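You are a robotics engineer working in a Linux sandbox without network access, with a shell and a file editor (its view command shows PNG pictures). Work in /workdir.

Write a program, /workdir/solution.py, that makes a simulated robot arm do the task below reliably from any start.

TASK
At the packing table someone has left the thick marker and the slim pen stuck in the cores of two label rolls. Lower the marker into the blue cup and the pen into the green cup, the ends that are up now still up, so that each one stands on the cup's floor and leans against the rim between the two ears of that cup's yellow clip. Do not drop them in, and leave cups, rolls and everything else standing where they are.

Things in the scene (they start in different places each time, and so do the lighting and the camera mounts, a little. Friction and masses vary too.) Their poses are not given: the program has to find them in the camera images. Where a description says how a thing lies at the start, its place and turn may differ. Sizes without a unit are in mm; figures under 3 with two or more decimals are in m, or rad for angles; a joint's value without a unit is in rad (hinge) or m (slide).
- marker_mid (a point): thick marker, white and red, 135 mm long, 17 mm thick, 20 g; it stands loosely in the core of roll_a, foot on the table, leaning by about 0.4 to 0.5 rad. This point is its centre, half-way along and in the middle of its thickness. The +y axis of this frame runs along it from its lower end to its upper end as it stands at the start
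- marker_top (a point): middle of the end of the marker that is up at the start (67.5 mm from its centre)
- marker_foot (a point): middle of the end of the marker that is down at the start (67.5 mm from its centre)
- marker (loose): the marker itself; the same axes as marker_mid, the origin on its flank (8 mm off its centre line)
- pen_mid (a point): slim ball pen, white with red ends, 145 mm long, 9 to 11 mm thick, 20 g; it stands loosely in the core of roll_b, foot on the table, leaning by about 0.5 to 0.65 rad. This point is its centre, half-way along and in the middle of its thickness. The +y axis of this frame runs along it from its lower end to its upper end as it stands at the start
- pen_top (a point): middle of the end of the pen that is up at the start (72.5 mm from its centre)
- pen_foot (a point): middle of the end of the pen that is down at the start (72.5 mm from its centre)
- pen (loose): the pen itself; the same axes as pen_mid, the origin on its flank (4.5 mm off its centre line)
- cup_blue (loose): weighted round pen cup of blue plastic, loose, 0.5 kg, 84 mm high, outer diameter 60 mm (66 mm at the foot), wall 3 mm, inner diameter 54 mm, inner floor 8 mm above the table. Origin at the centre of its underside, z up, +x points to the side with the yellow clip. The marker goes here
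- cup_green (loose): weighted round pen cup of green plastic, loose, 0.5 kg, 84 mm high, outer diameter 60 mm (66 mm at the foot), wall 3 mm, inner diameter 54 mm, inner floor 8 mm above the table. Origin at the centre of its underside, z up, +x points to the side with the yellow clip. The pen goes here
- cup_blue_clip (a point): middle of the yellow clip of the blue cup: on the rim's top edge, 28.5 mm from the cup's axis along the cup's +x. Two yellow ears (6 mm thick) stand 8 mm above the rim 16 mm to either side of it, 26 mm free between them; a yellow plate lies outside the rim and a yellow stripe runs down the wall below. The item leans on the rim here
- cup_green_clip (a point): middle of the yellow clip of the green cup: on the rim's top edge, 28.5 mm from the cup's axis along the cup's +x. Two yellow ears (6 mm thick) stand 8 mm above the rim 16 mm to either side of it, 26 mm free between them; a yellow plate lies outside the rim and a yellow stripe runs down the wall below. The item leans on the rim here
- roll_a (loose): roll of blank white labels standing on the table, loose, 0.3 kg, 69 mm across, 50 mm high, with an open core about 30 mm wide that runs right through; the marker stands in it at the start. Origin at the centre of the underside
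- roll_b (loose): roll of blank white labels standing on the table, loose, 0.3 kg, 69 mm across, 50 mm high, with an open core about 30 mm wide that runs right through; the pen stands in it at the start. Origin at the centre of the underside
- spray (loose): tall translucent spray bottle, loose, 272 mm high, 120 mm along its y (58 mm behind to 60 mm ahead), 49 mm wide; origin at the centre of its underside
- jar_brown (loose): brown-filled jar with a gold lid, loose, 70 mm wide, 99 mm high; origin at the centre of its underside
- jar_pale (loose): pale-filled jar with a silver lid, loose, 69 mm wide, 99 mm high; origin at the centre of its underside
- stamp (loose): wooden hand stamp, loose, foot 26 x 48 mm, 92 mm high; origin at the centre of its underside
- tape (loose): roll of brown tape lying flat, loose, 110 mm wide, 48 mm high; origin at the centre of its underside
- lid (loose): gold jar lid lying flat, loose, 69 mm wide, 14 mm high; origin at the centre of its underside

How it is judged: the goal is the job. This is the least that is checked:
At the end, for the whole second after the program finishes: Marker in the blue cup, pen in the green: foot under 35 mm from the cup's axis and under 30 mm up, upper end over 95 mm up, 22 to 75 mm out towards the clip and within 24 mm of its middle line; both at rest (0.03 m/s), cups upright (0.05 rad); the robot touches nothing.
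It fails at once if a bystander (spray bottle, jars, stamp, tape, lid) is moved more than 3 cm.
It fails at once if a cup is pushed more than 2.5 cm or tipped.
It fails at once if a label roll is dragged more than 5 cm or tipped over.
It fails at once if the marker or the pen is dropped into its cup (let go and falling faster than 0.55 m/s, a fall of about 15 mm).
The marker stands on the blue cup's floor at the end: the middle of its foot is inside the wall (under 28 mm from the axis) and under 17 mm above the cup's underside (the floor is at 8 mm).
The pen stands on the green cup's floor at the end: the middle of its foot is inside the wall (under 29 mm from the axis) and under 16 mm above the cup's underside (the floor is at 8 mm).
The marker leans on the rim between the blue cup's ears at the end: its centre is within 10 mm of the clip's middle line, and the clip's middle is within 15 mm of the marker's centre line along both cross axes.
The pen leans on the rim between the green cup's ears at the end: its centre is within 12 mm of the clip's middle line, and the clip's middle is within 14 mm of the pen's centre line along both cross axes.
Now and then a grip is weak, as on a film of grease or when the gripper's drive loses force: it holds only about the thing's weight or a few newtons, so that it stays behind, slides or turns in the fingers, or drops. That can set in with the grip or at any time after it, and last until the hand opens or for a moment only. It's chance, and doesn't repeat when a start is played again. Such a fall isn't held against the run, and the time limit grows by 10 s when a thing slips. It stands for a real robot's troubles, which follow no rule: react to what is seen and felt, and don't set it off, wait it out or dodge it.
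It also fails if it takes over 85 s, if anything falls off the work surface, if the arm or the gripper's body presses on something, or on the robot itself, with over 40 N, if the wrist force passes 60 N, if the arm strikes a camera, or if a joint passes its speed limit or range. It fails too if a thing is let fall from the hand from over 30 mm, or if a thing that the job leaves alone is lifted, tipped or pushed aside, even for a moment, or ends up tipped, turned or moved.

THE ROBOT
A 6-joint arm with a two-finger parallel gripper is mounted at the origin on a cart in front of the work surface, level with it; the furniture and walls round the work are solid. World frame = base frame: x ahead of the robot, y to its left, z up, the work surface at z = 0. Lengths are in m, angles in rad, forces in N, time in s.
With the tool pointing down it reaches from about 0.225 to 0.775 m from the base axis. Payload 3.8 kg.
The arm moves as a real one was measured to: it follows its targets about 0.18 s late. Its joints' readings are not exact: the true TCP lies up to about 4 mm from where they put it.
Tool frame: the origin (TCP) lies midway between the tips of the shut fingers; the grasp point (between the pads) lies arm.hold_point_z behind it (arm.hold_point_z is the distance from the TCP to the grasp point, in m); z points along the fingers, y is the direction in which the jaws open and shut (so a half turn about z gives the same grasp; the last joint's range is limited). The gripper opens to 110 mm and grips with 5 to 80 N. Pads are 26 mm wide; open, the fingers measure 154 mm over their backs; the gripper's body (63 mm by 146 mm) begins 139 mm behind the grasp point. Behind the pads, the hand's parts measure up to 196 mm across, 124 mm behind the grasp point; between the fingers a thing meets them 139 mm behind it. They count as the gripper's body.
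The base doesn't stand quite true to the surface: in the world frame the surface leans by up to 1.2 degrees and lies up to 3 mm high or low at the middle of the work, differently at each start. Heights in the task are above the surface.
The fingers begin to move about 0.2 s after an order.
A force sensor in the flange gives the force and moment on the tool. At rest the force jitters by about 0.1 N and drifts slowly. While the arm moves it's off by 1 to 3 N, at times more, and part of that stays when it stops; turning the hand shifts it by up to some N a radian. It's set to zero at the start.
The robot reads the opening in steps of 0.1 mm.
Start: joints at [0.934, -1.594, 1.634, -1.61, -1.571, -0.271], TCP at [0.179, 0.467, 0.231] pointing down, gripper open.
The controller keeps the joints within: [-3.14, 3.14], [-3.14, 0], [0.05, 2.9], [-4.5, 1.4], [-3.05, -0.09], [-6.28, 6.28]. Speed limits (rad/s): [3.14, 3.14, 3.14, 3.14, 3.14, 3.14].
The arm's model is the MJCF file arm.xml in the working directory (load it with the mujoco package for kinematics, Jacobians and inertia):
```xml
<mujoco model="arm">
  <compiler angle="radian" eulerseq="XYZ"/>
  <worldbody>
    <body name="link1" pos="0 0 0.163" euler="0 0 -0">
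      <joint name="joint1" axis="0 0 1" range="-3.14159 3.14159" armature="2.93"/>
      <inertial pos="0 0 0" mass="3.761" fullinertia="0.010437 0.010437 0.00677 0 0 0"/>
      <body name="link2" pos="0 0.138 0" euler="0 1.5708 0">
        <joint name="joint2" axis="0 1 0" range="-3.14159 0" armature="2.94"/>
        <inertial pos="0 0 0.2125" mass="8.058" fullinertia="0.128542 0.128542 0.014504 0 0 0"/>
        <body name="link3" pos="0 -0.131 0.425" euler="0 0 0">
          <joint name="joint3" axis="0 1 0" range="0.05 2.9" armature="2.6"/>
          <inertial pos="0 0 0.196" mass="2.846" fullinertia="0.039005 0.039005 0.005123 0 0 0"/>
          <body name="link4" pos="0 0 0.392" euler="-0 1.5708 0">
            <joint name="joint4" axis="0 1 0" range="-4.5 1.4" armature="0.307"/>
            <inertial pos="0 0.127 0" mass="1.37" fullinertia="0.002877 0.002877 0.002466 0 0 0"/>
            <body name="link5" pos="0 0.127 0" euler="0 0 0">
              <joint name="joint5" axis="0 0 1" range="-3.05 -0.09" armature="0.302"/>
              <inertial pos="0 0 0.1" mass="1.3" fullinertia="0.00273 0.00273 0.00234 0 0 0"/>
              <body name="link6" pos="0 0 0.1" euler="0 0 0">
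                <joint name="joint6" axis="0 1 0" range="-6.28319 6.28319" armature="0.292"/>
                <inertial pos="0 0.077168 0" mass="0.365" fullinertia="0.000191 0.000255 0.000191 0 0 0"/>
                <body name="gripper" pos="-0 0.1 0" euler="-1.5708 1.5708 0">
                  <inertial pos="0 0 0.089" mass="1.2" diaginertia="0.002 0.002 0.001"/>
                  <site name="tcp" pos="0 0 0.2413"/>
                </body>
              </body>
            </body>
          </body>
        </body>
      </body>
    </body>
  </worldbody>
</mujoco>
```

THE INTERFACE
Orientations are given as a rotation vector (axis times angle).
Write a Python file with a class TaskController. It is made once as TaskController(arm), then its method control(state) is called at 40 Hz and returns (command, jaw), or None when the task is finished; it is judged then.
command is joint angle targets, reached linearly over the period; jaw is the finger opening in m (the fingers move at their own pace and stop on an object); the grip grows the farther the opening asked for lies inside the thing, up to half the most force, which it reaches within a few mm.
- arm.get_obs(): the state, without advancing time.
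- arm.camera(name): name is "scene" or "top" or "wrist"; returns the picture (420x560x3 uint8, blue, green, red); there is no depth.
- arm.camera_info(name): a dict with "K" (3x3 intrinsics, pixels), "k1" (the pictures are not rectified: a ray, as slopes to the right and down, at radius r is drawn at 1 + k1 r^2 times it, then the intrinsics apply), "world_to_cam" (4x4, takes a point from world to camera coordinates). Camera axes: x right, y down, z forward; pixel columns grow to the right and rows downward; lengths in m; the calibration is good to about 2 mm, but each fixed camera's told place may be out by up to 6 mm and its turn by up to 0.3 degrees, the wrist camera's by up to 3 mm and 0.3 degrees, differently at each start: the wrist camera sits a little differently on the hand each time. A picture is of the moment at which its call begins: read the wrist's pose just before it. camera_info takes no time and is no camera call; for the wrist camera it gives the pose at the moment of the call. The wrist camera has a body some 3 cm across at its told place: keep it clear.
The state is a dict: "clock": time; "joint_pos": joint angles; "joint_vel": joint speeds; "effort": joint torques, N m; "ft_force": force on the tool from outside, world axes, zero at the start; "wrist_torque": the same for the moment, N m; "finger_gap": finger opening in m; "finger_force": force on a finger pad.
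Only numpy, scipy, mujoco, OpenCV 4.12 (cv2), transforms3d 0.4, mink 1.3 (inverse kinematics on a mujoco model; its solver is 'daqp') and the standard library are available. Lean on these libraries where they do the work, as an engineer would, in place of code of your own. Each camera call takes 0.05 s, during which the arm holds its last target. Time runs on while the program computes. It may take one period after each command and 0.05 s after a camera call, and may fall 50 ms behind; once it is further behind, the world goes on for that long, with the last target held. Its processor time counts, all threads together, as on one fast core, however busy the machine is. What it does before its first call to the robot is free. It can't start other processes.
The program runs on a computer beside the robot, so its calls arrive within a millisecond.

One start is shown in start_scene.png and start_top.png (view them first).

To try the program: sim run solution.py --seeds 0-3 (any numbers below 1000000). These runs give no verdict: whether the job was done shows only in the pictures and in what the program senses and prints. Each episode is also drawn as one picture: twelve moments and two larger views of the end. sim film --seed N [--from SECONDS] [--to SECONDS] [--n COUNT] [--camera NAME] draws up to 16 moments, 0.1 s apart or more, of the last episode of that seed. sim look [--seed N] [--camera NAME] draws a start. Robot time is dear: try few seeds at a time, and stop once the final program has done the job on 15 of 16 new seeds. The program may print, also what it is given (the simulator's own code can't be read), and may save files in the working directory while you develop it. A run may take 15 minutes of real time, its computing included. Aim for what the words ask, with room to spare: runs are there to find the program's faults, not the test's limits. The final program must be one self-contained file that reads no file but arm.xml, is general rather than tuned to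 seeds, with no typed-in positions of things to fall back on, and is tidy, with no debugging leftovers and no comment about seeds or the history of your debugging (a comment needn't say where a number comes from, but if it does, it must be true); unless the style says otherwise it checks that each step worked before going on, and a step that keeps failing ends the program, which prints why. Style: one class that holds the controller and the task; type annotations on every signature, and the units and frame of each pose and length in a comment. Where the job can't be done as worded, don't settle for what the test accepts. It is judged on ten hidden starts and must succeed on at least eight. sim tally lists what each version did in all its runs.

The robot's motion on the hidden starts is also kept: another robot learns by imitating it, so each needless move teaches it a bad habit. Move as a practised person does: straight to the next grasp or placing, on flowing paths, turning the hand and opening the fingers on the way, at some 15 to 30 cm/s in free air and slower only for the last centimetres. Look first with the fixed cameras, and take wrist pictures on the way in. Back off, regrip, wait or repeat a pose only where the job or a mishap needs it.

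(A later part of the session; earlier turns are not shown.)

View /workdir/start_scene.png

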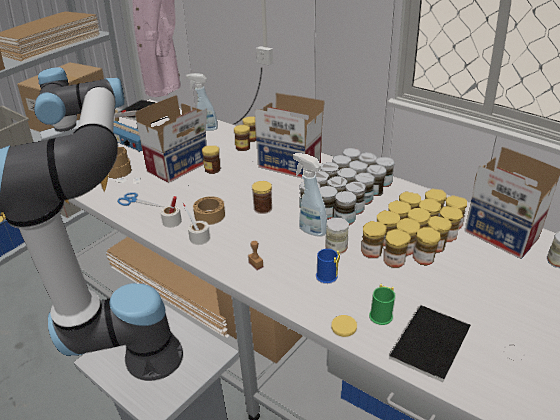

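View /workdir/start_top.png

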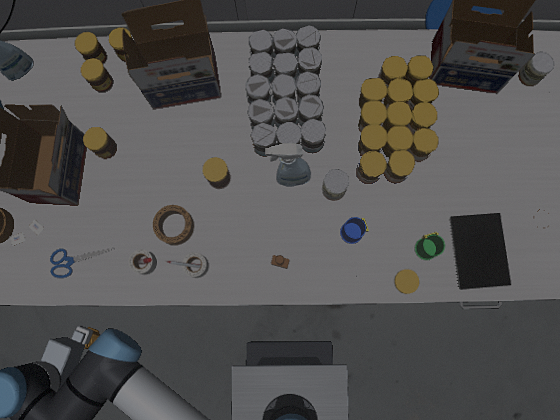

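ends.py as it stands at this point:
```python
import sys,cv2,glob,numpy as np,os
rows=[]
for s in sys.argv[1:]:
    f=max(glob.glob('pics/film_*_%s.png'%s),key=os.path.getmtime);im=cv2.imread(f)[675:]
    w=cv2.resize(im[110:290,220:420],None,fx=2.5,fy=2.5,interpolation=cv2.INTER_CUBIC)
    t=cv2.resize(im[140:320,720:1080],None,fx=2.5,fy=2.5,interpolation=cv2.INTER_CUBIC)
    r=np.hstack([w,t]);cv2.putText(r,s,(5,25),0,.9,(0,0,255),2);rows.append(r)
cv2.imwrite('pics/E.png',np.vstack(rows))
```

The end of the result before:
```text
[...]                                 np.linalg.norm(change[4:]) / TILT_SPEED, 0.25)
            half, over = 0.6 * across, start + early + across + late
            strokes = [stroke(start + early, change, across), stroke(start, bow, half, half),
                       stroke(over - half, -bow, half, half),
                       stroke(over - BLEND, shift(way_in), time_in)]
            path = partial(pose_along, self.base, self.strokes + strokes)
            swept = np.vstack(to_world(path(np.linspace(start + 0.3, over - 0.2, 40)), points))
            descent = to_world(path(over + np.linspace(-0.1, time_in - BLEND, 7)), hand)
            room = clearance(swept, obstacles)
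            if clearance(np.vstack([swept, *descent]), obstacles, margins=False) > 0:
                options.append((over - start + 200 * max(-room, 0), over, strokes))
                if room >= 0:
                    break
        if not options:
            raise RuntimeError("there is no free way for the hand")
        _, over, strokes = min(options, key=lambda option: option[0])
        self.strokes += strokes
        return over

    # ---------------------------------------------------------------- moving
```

```bash
cd /workdir && md5sum solution.py; sim run solution.py --seeds 700-705 | grep -v "picture\|printed" && python ends.py 700 701 702 703 704 705; sim tally | tail -1
```

View /workdir/pics/E.png

```text
9cf61429b2e5a1d3b43324756a379308  solution.py
seed 700: ran (18.4 s, 0.25 s of it while the program computed)
  peaks (forces smoothed over 0.04 s; joint_speed as a share of its limit): {'wrist_N': 3.79, 'joint_speed': 0.58}
    Done: both items stand in their cups and lean in the clips.
seed 701: ran (18.37 s, 0.27 s of it while the program computed)
  peaks (forces smoothed over 0.04 s; joint_speed as a share of its limit): {'wrist_N': 4.32, 'joint_speed': 0.47}
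    Done: both items stand in their cups and lean in the clips.
seed 702: ran (17.5 s, 0.33 s of it while the program computed)
  peaks (forces smoothed over 0.04 s; joint_speed as a share of its limit): {'wrist_N': 3.39, 'joint_speed': 0.53}
    15.2 s, marker: it is not seen to lean in the clip
    Done: both items stand in their cups and lean in the clips.
seed 703: ran (23.4 s, 0.35 s of it while the program computed)
  peaks (forces smoothed over 0.04 s; joint_speed as a share of its limit): {'wrist_N': 3.29, 'joint_speed': 0.42}
    14.1 s, marker: it slipped out of the hand
    Done: both items stand in their cups and lean in the clips.
seed 704: ran (18.52 s, 0.17 s of it while the program computed)
  peaks (forces smoothed over 0.04 s; joint_speed as a share of its limit): {'wrist_N': 3.9, 'joint_speed': 0.56}
    Done: both items stand in their cups and lean in the clips.
seed 705: ran (21.94 s, 0.17 s of it while the program computed)
  peaks (forces smoothed over 0.04 s; joint_speed as a share of its limit): {'wrist_N': 3.37, 'joint_speed': 0.55}
    5.5 s, marker: it slipped out of the hand
    Done: both items stand in their cups and lean in the clips.
6 run
version 18, solution.py as it stands: 6 runs, on seeds 700-705; peak wrist force 4 N, highest fall 0 mm, largest shift of a thing to be left alone 1 mm
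```

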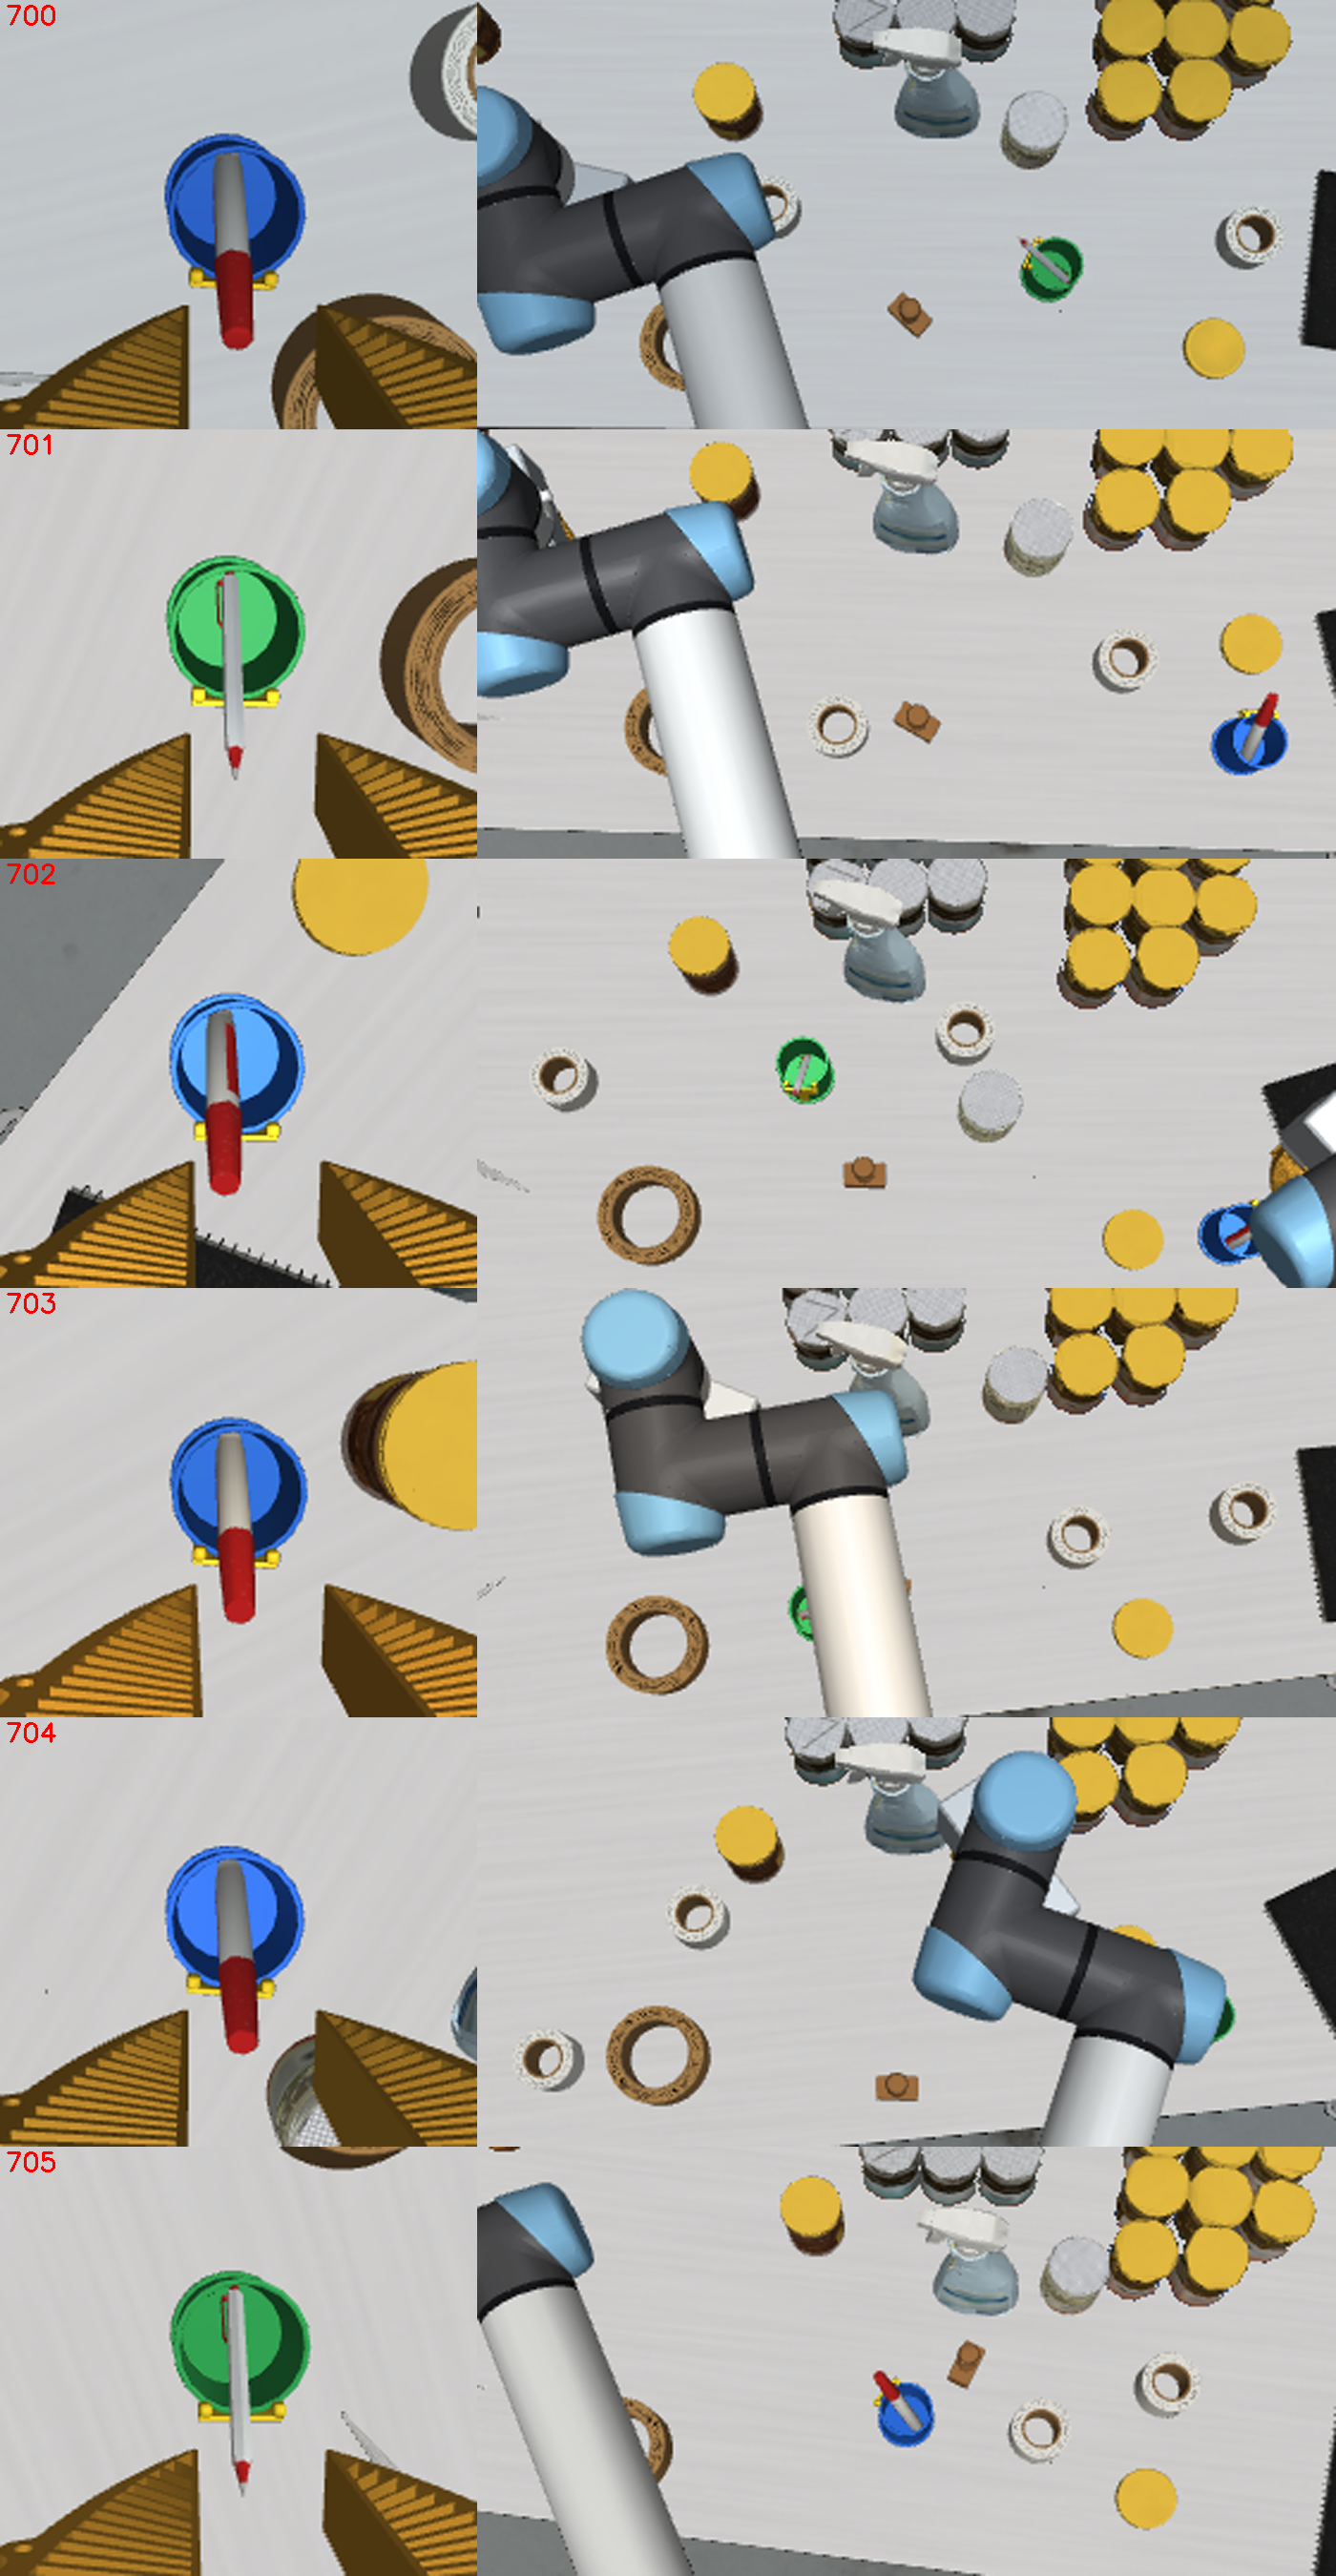

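```bash
cd /workdir && sim run solution.py --seeds 706-710 | grep -v "picture\|printed" && python ends.py 706 707 708 709 710; sim tally | tail -1
```

View /workdir/pics/E.png

```text
seed 706: ran (17.03 s, 0.28 s of it while the program computed)
  peaks (forces smoothed over 0.04 s; joint_speed as a share of its limit): {'wrist_N': 4.19, 'joint_speed': 0.69}
    Done: both items stand in their cups and lean in the clips.
seed 707: ran (19.73 s, 0.31 s of it while the program computed)
  peaks (forces smoothed over 0.04 s; joint_speed as a share of its limit): {'wrist_N': 4.4, 'joint_speed': 0.4}
    Done: both items stand in their cups and lean in the clips.
seed 708: ran (20.45 s, 0.28 s of it while the program computed)
  peaks (forces smoothed over 0.04 s; joint_speed as a share of its limit): {'wrist_N': 5.73, 'joint_speed': 0.42}
    Done: both items stand in their cups and lean in the clips.
seed 709: ran (21.72 s, 0.32 s of it while the program computed)
  peaks (forces smoothed over 0.04 s; joint_speed as a share of its limit): {'wrist_N': 5.4, 'joint_speed': 0.58}
    13.5 s, marker: it has turned between the pads
    14.6 s, marker: the hand met something on its way
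    15.9 s, marker: it has turned between the pads
    Done: both items stand in their cups and lean in the clips.
seed 710: ran (16.82 s, 0.17 s of it while the program computed)
  peaks (forces smoothed over 0.04 s; joint_speed as a share of its limit): {'wrist_N': 5.76, 'joint_speed': 0.57}
    Done: both items stand in their cups and lean in the clips.
5 run
version 18, solution.py as it stands: 11 runs, on seeds 700-710; peak wrist force 6 N, highest fall 1 mm, largest shift of a thing to be left alone 2 mm
```

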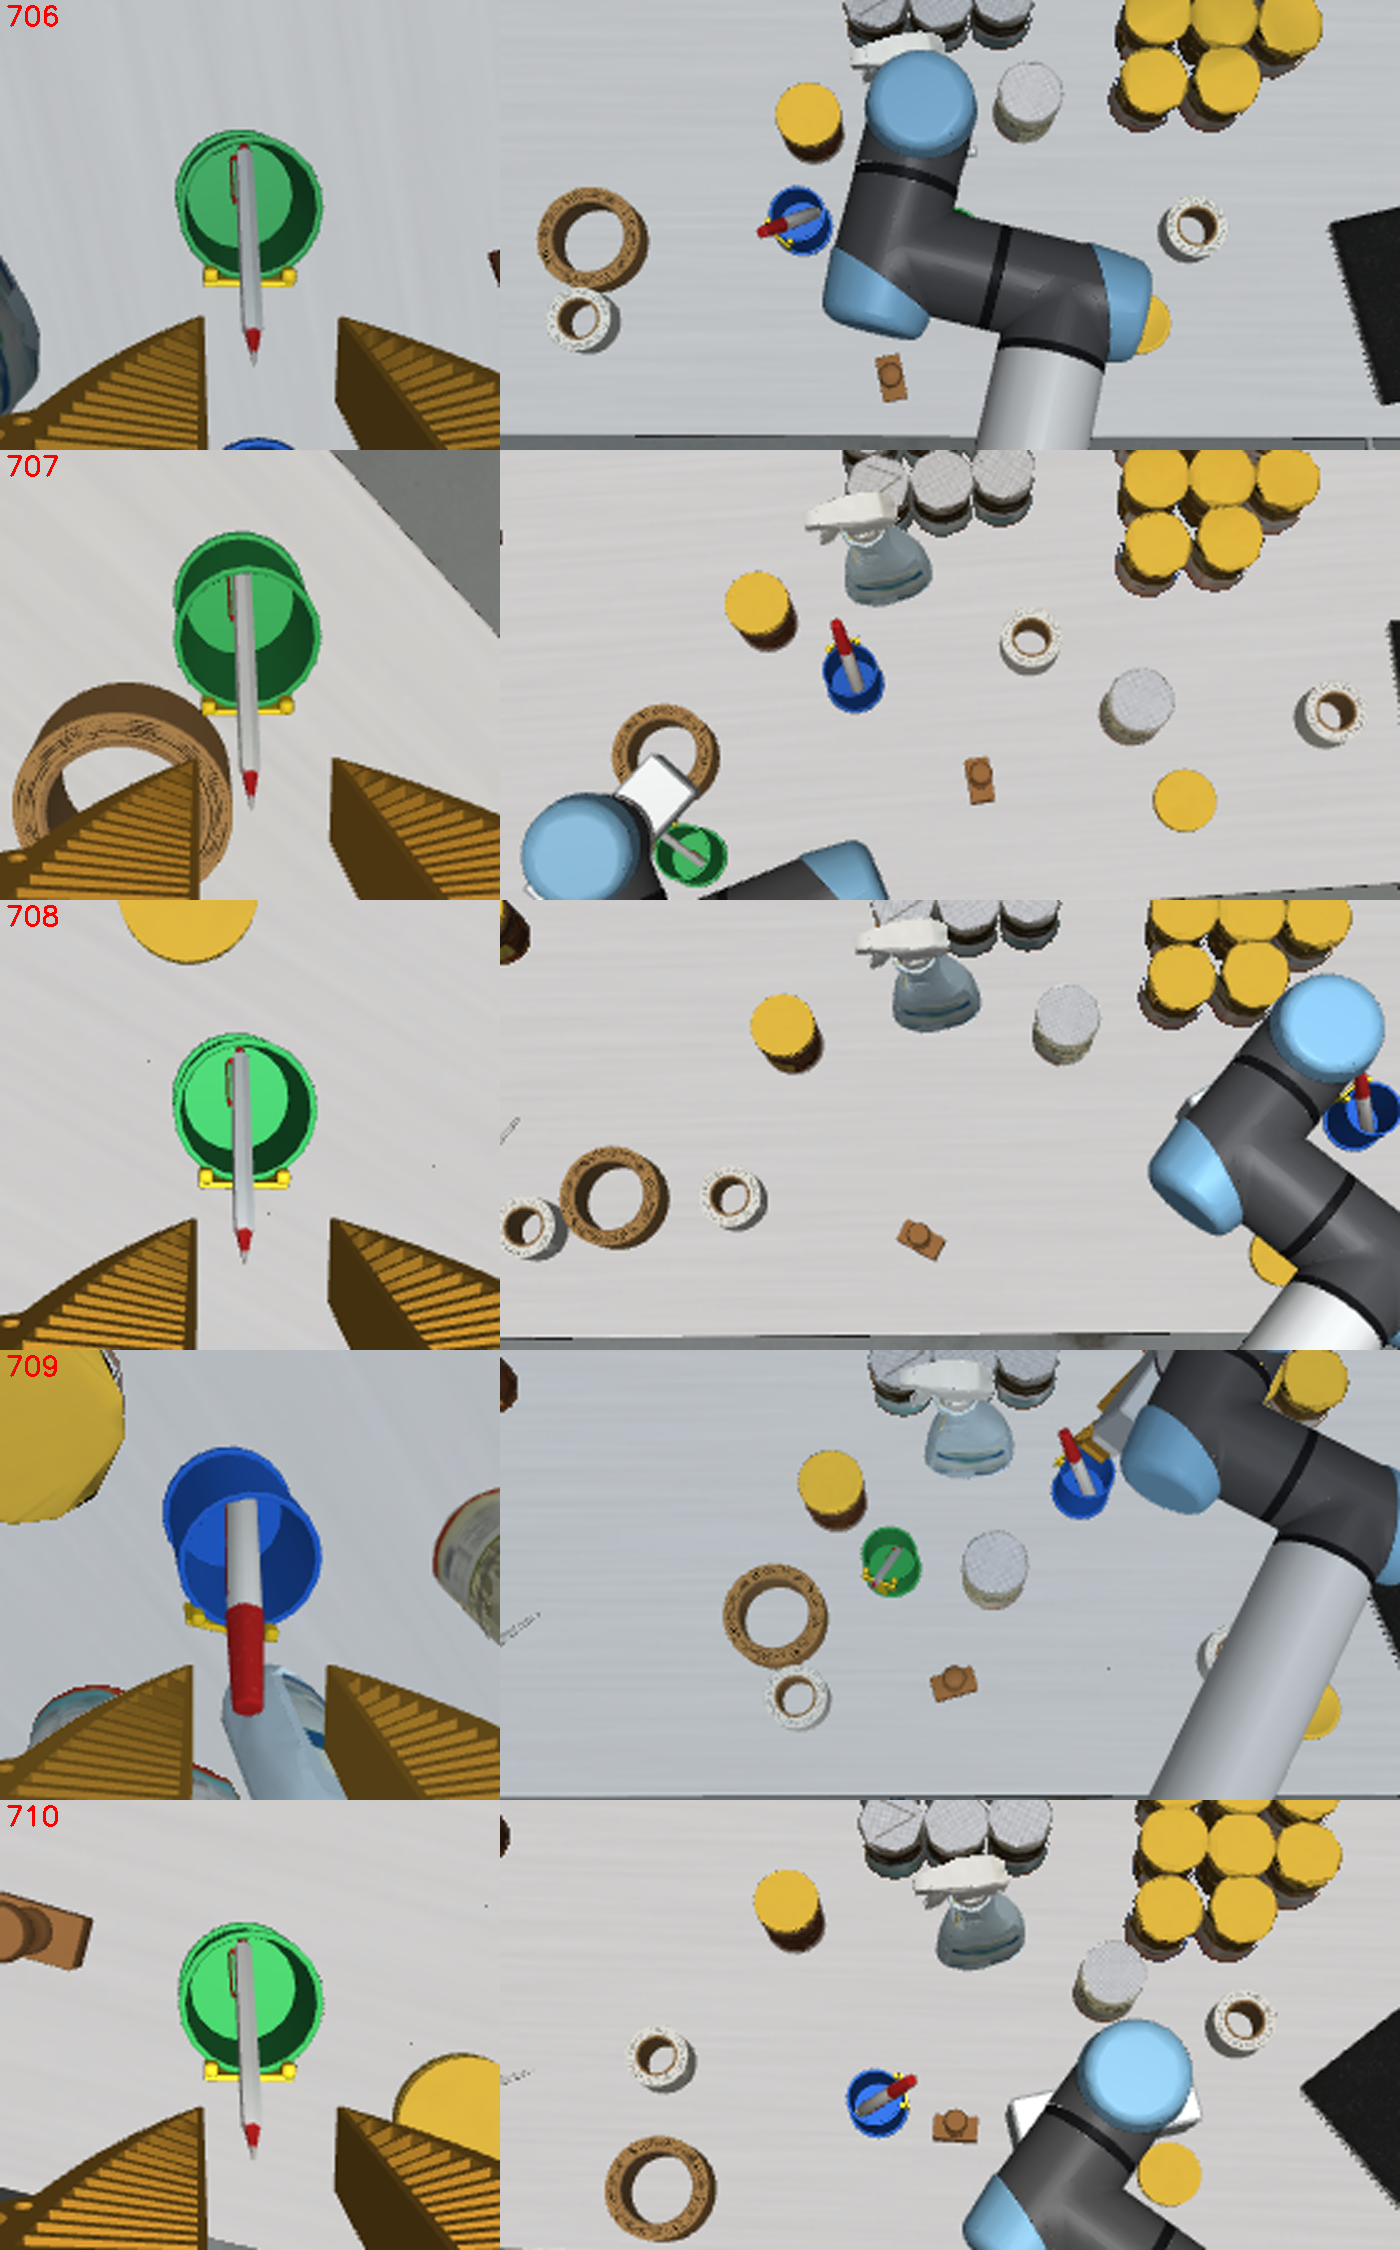

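```bash
cd /workdir && sim film --seed 709 --from 12.2 --to 18.2 --n 16 --camera wrist | tee f1; cp $(awk '{print $NF}' f1) pics/A.png; sim film --seed 709 --from 13.4 --to 15.4 --n 6 --camera scene | tee f2; cp $(awk '{print $NF}' f2) pics/B.png
```

View /workdir/pics/A.png

View /workdir/pics/B.png

```text
picture: /workdir/pics/part_28_709.png
picture: /workdir/pics/part_29_709.png
```

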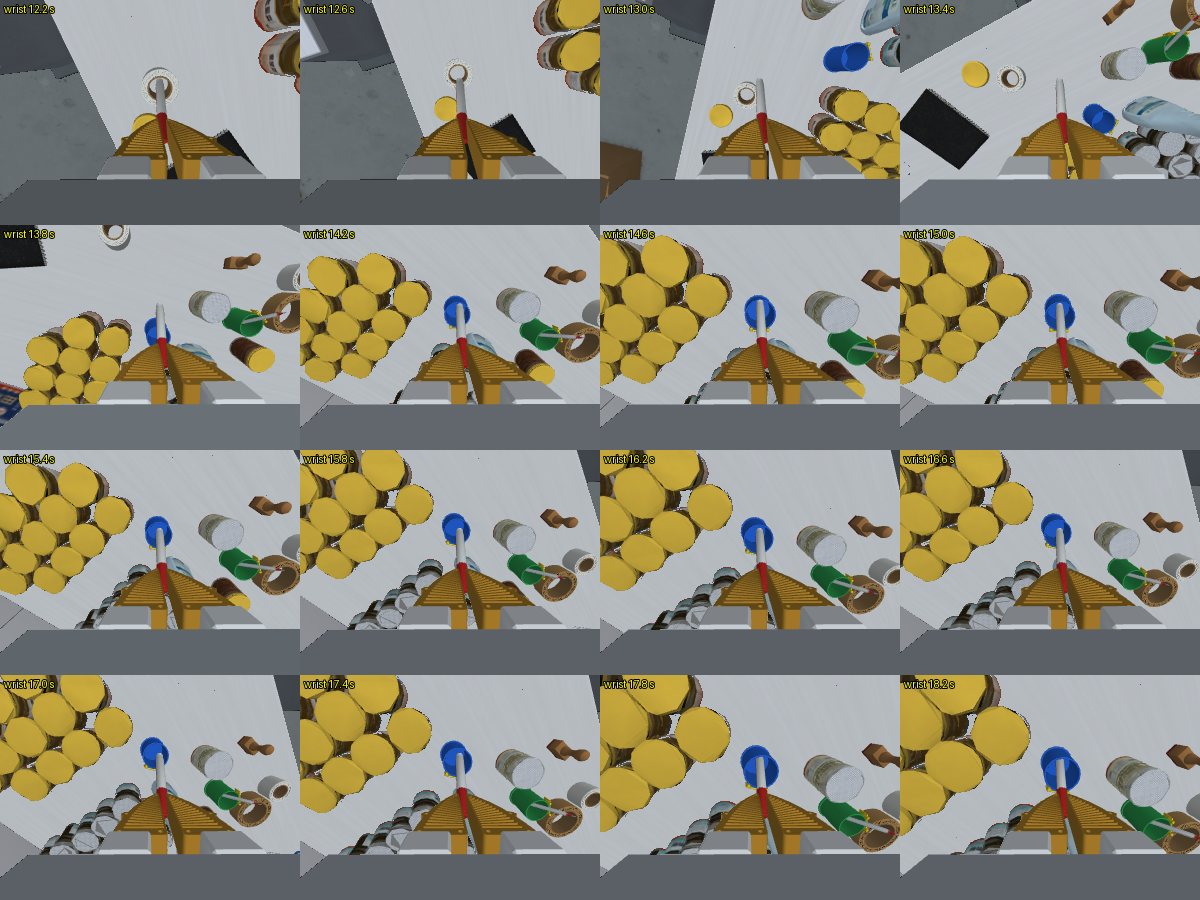

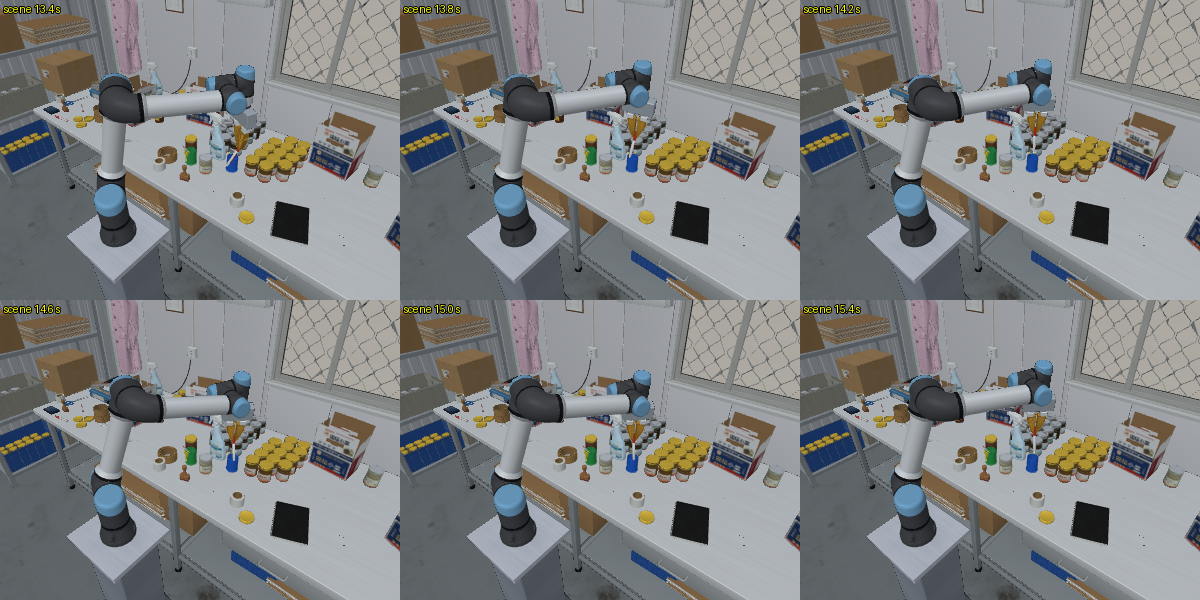

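```bash
cd /workdir && sim run solution.py --seeds 711-715 | grep -v "picture\|printed" && python ends.py 711 712 713 714 715; sim tally | tail -8; md5sum solution.py; grep -n -i "seed\|dbg\|debug\|open(" solution.py; wc -l solution.py
```

View /workdir/pics/E.png

```text
seed 711: ran (18.27 s, 0.38 s of it while the program computed)
  peaks (forces smoothed over 0.04 s; joint_speed as a share of its limit): {'wrist_N': 4.51, 'joint_speed': 0.55}
    Done: both items stand in their cups and lean in the clips.
seed 712: ran (22.12 s, 0.3 s of it while the program computed)
  peaks (forces smoothed over 0.04 s; joint_speed as a share of its limit): {'wrist_N': 4.01, 'joint_speed': 0.62}
    12.6 s, marker: it slipped out of the hand
    Done: both items stand in their cups and lean in the clips.
seed 713: ran (22.85 s, 0.38 s of it while the program computed)
  peaks (forces smoothed over 0.04 s; joint_speed as a share of its limit): {'wrist_N': 2.95, 'joint_speed': 0.58}
    13.3 s, marker: it slipped out of the hand
    Done: both items stand in their cups and lean in the clips.
seed 714: ran (17.98 s, 0.33 s of it while the program computed)
  peaks (forces smoothed over 0.04 s; joint_speed as a share of its limit): {'wrist_N': 3.31, 'joint_speed': 0.46}
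    7.8 s, pen: it is not seen to lean in the clip
    Done: both items stand in their cups and lean in the clips.
seed 715: ran (20.97 s, 0.22 s of it while the program computed)
  peaks (forces smoothed over 0.04 s; joint_speed as a share of its limit): {'wrist_N': 4.34, 'joint_speed': 0.62}
    Done: both items stand in their cups and lean in the clips.
5 run
version 11, dbg.py: 2 runs, on seeds 18-19; peak wrist force 5 N, highest fall 111 mm, largest shift of a thing to be left alone 9 mm
version 12, solution.py: 4 runs, on seeds 200-203; peak wrist force 6 N, highest fall 0 mm, largest shift of a thing to be left alone 1 mm
version 13, solution.py: 16 runs, on seeds 300-315; peak wrist force 14 N, highest fall 0 mm, largest shift of a thing to be left alone 11 mm
version 14, dbg.py: 1 runs, on seeds 309; peak wrist force 4 N, highest fall 0 mm, largest shift of a thing to be left alone 7 mm
version 15, dbg.py: 3 runs, on seeds 305,309-310; peak wrist force 12 N, highest fall 0 mm, largest shift of a thing to be left alone 1 mm
version 16, solution.py: 6 runs, on seeds 400-405; peak wrist force 7 N, highest fall 0 mm, largest shift of a thing to be left alone 1 mm
version 17, solution.py: 3 runs, on seeds 101,401,569; peak wrist force 6 N, highest fall 0 mm, largest shift of a thing to be left alone 0 mm
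version 18, solution.py as it stands: 16 runs, on seeds 700-715; peak wrist force 6 N, highest fall 1 mm, largest shift of a thing to be left alone 2 mm
9cf61429b2e5a1d3b43324756a379308  solution.py
1313 solution.py
```

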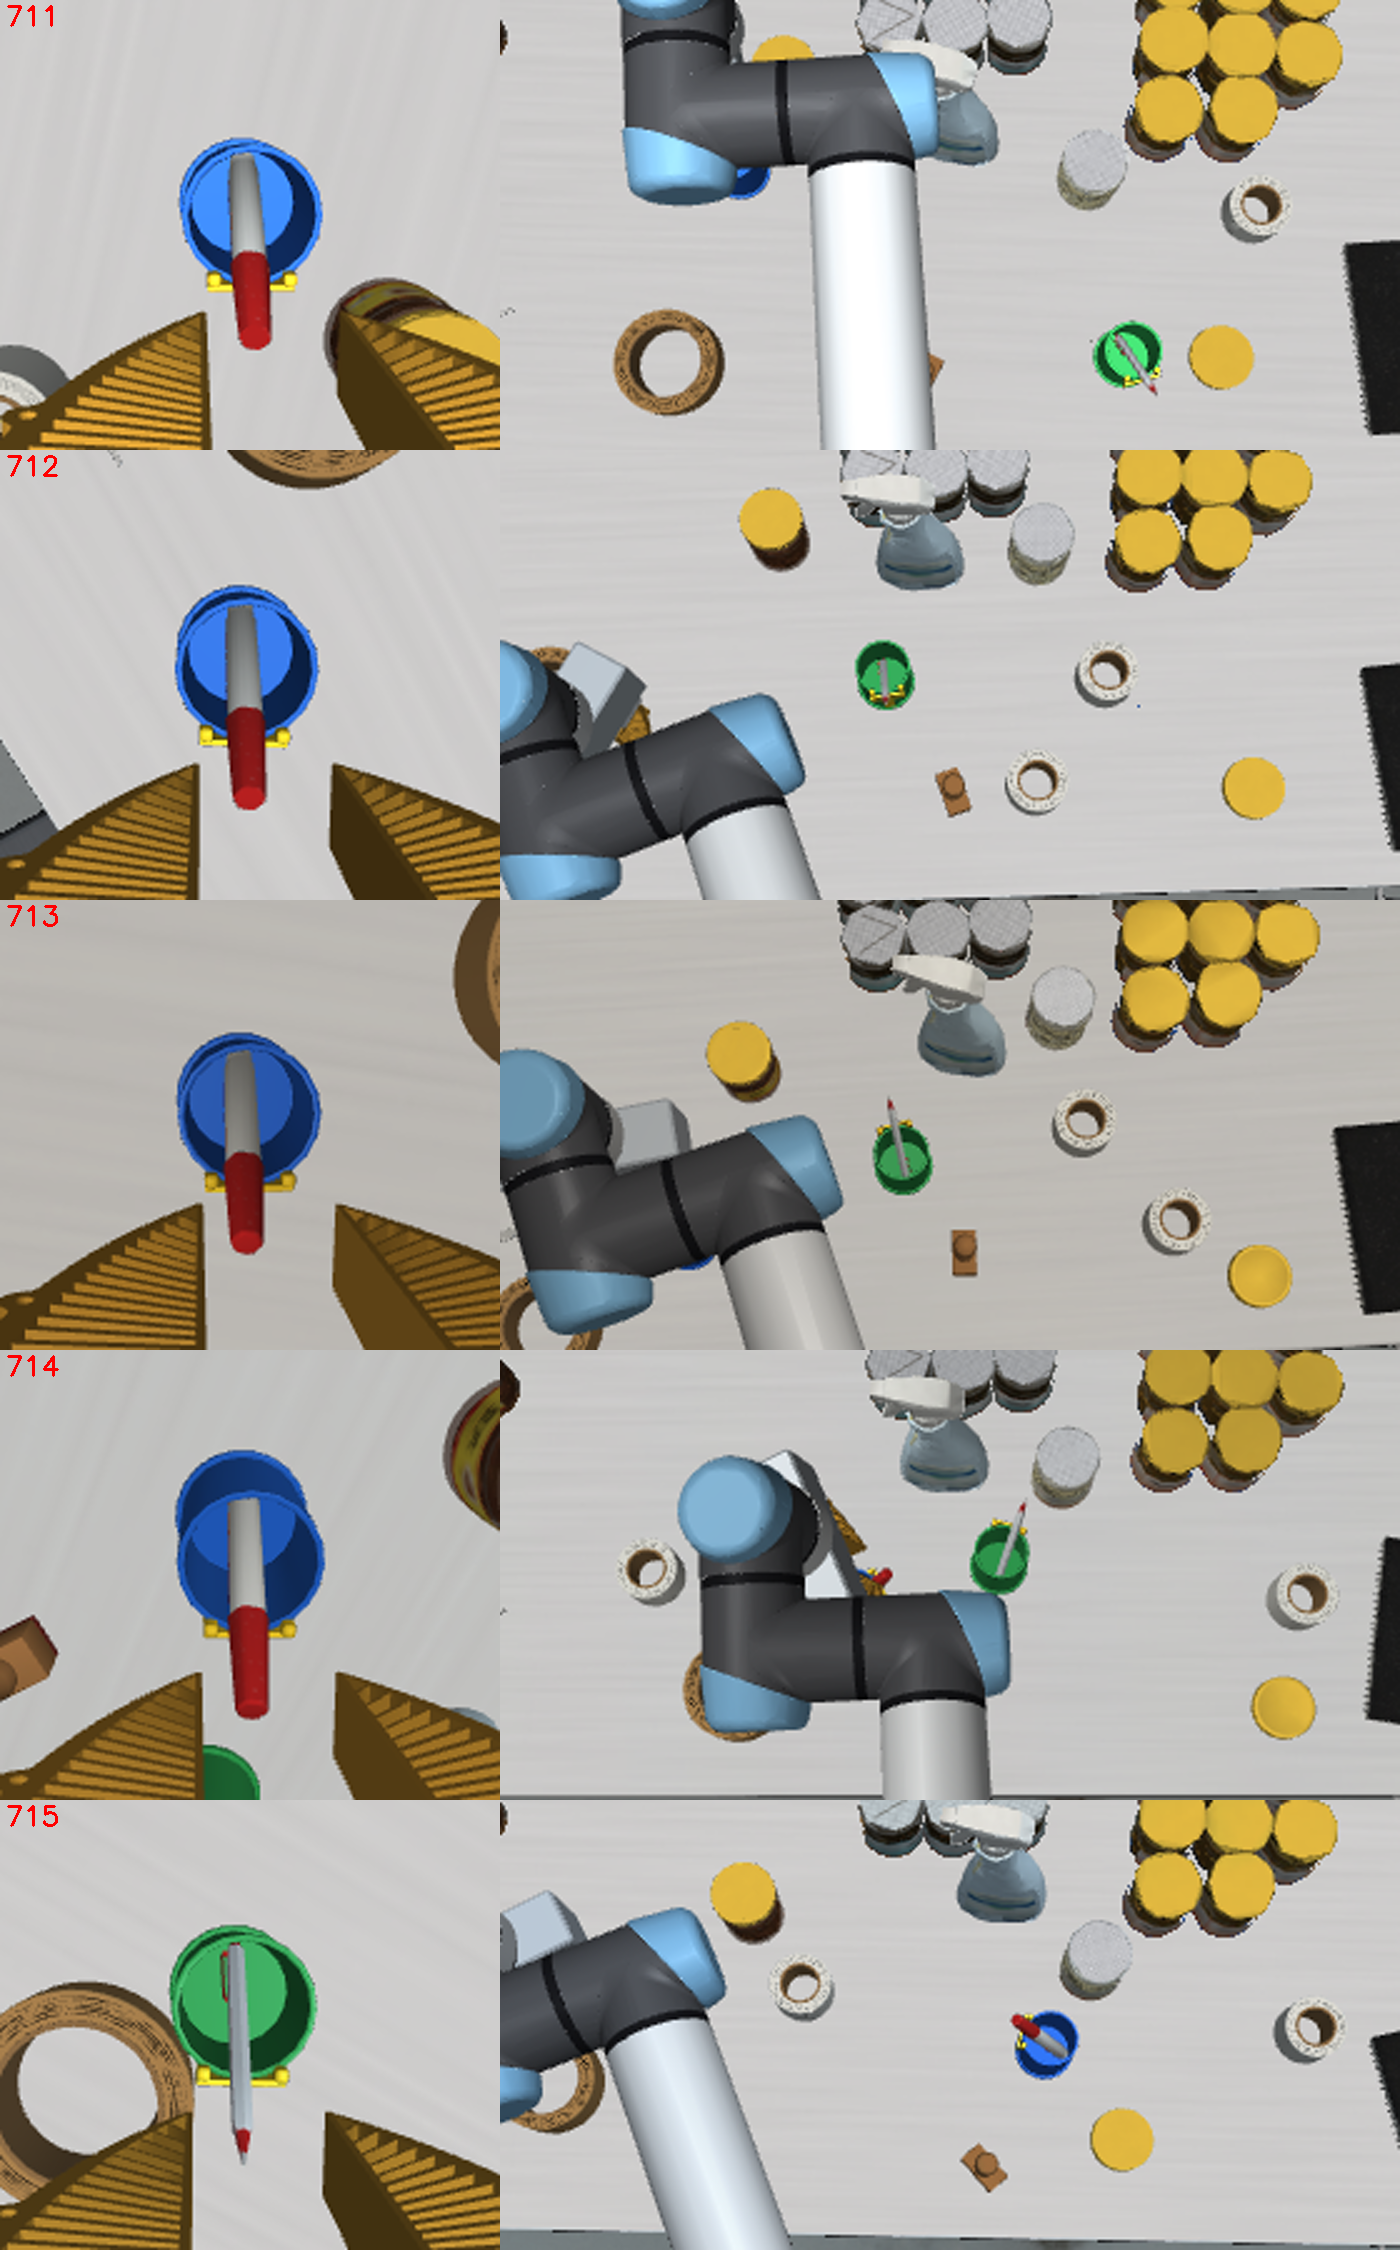

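```bash
cd /workdir && (sim film --seed 714 --from 7.6 --to 9.0 --n 4 --camera wrist; sim film --seed 703 --from 8.5 --to 13 --n 4 --camera top;  sim film --seed 704 --from 8 --to 13 --n 4 --camera top) > f1; python - <<'EOF'
import cv2,numpy as np
R=[]
for k,l in enumerate(open('f1')):
    im=cv2.imread(l.split()[-1]);T=[im[y:y+450,x:x+600] for y in(0,450) for x in(0,600)]
    R.append(np.hstack([cv2.resize(t[130:290,220:420] if k==0 else t[130:370,170:470],(500,400),interpolation=cv2.INTER_CUBIC) for t in T]))
cv2.imwrite('pics/A.png',np.vstack(R))
EOF
```

View /workdir/pics/A.png

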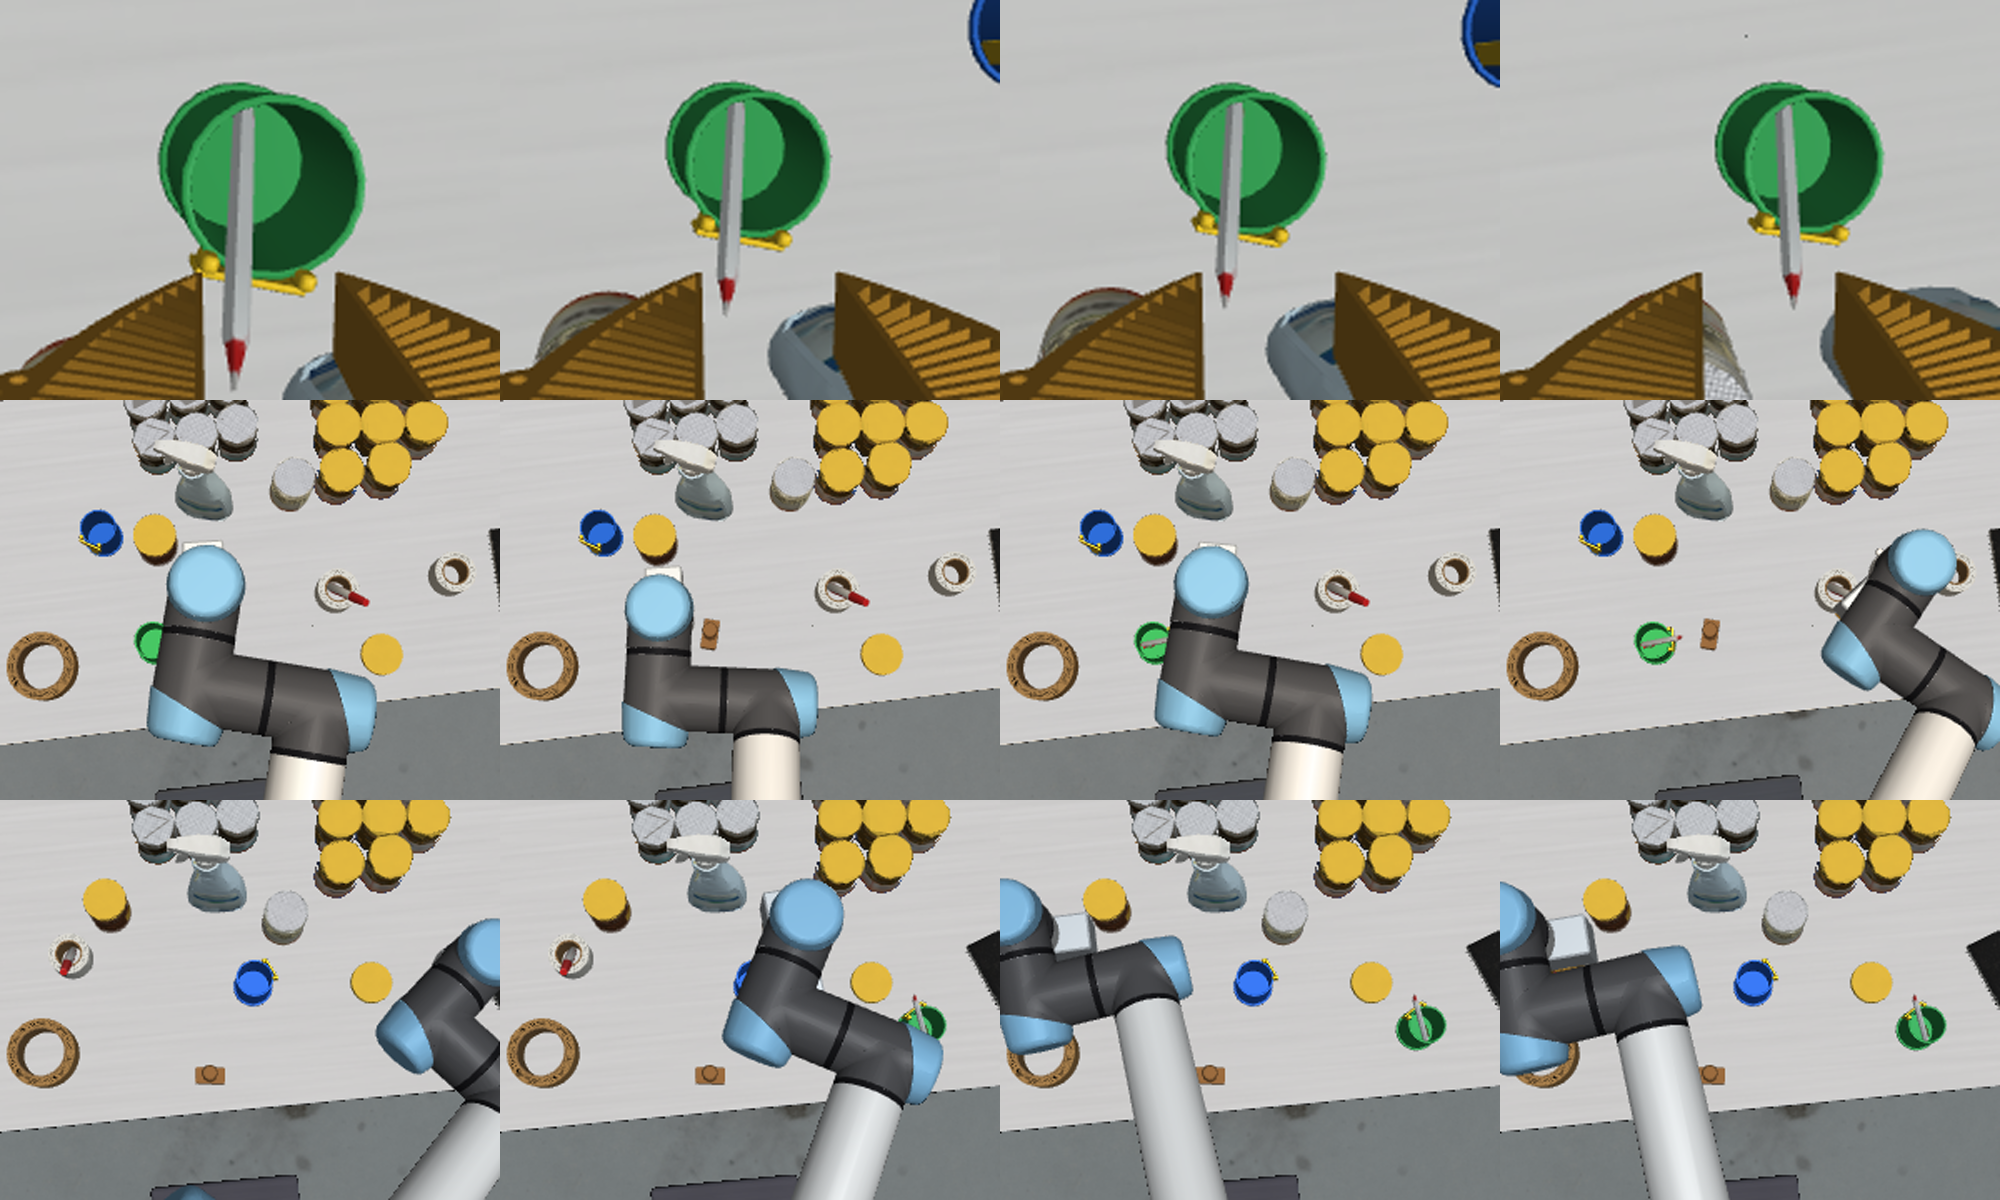

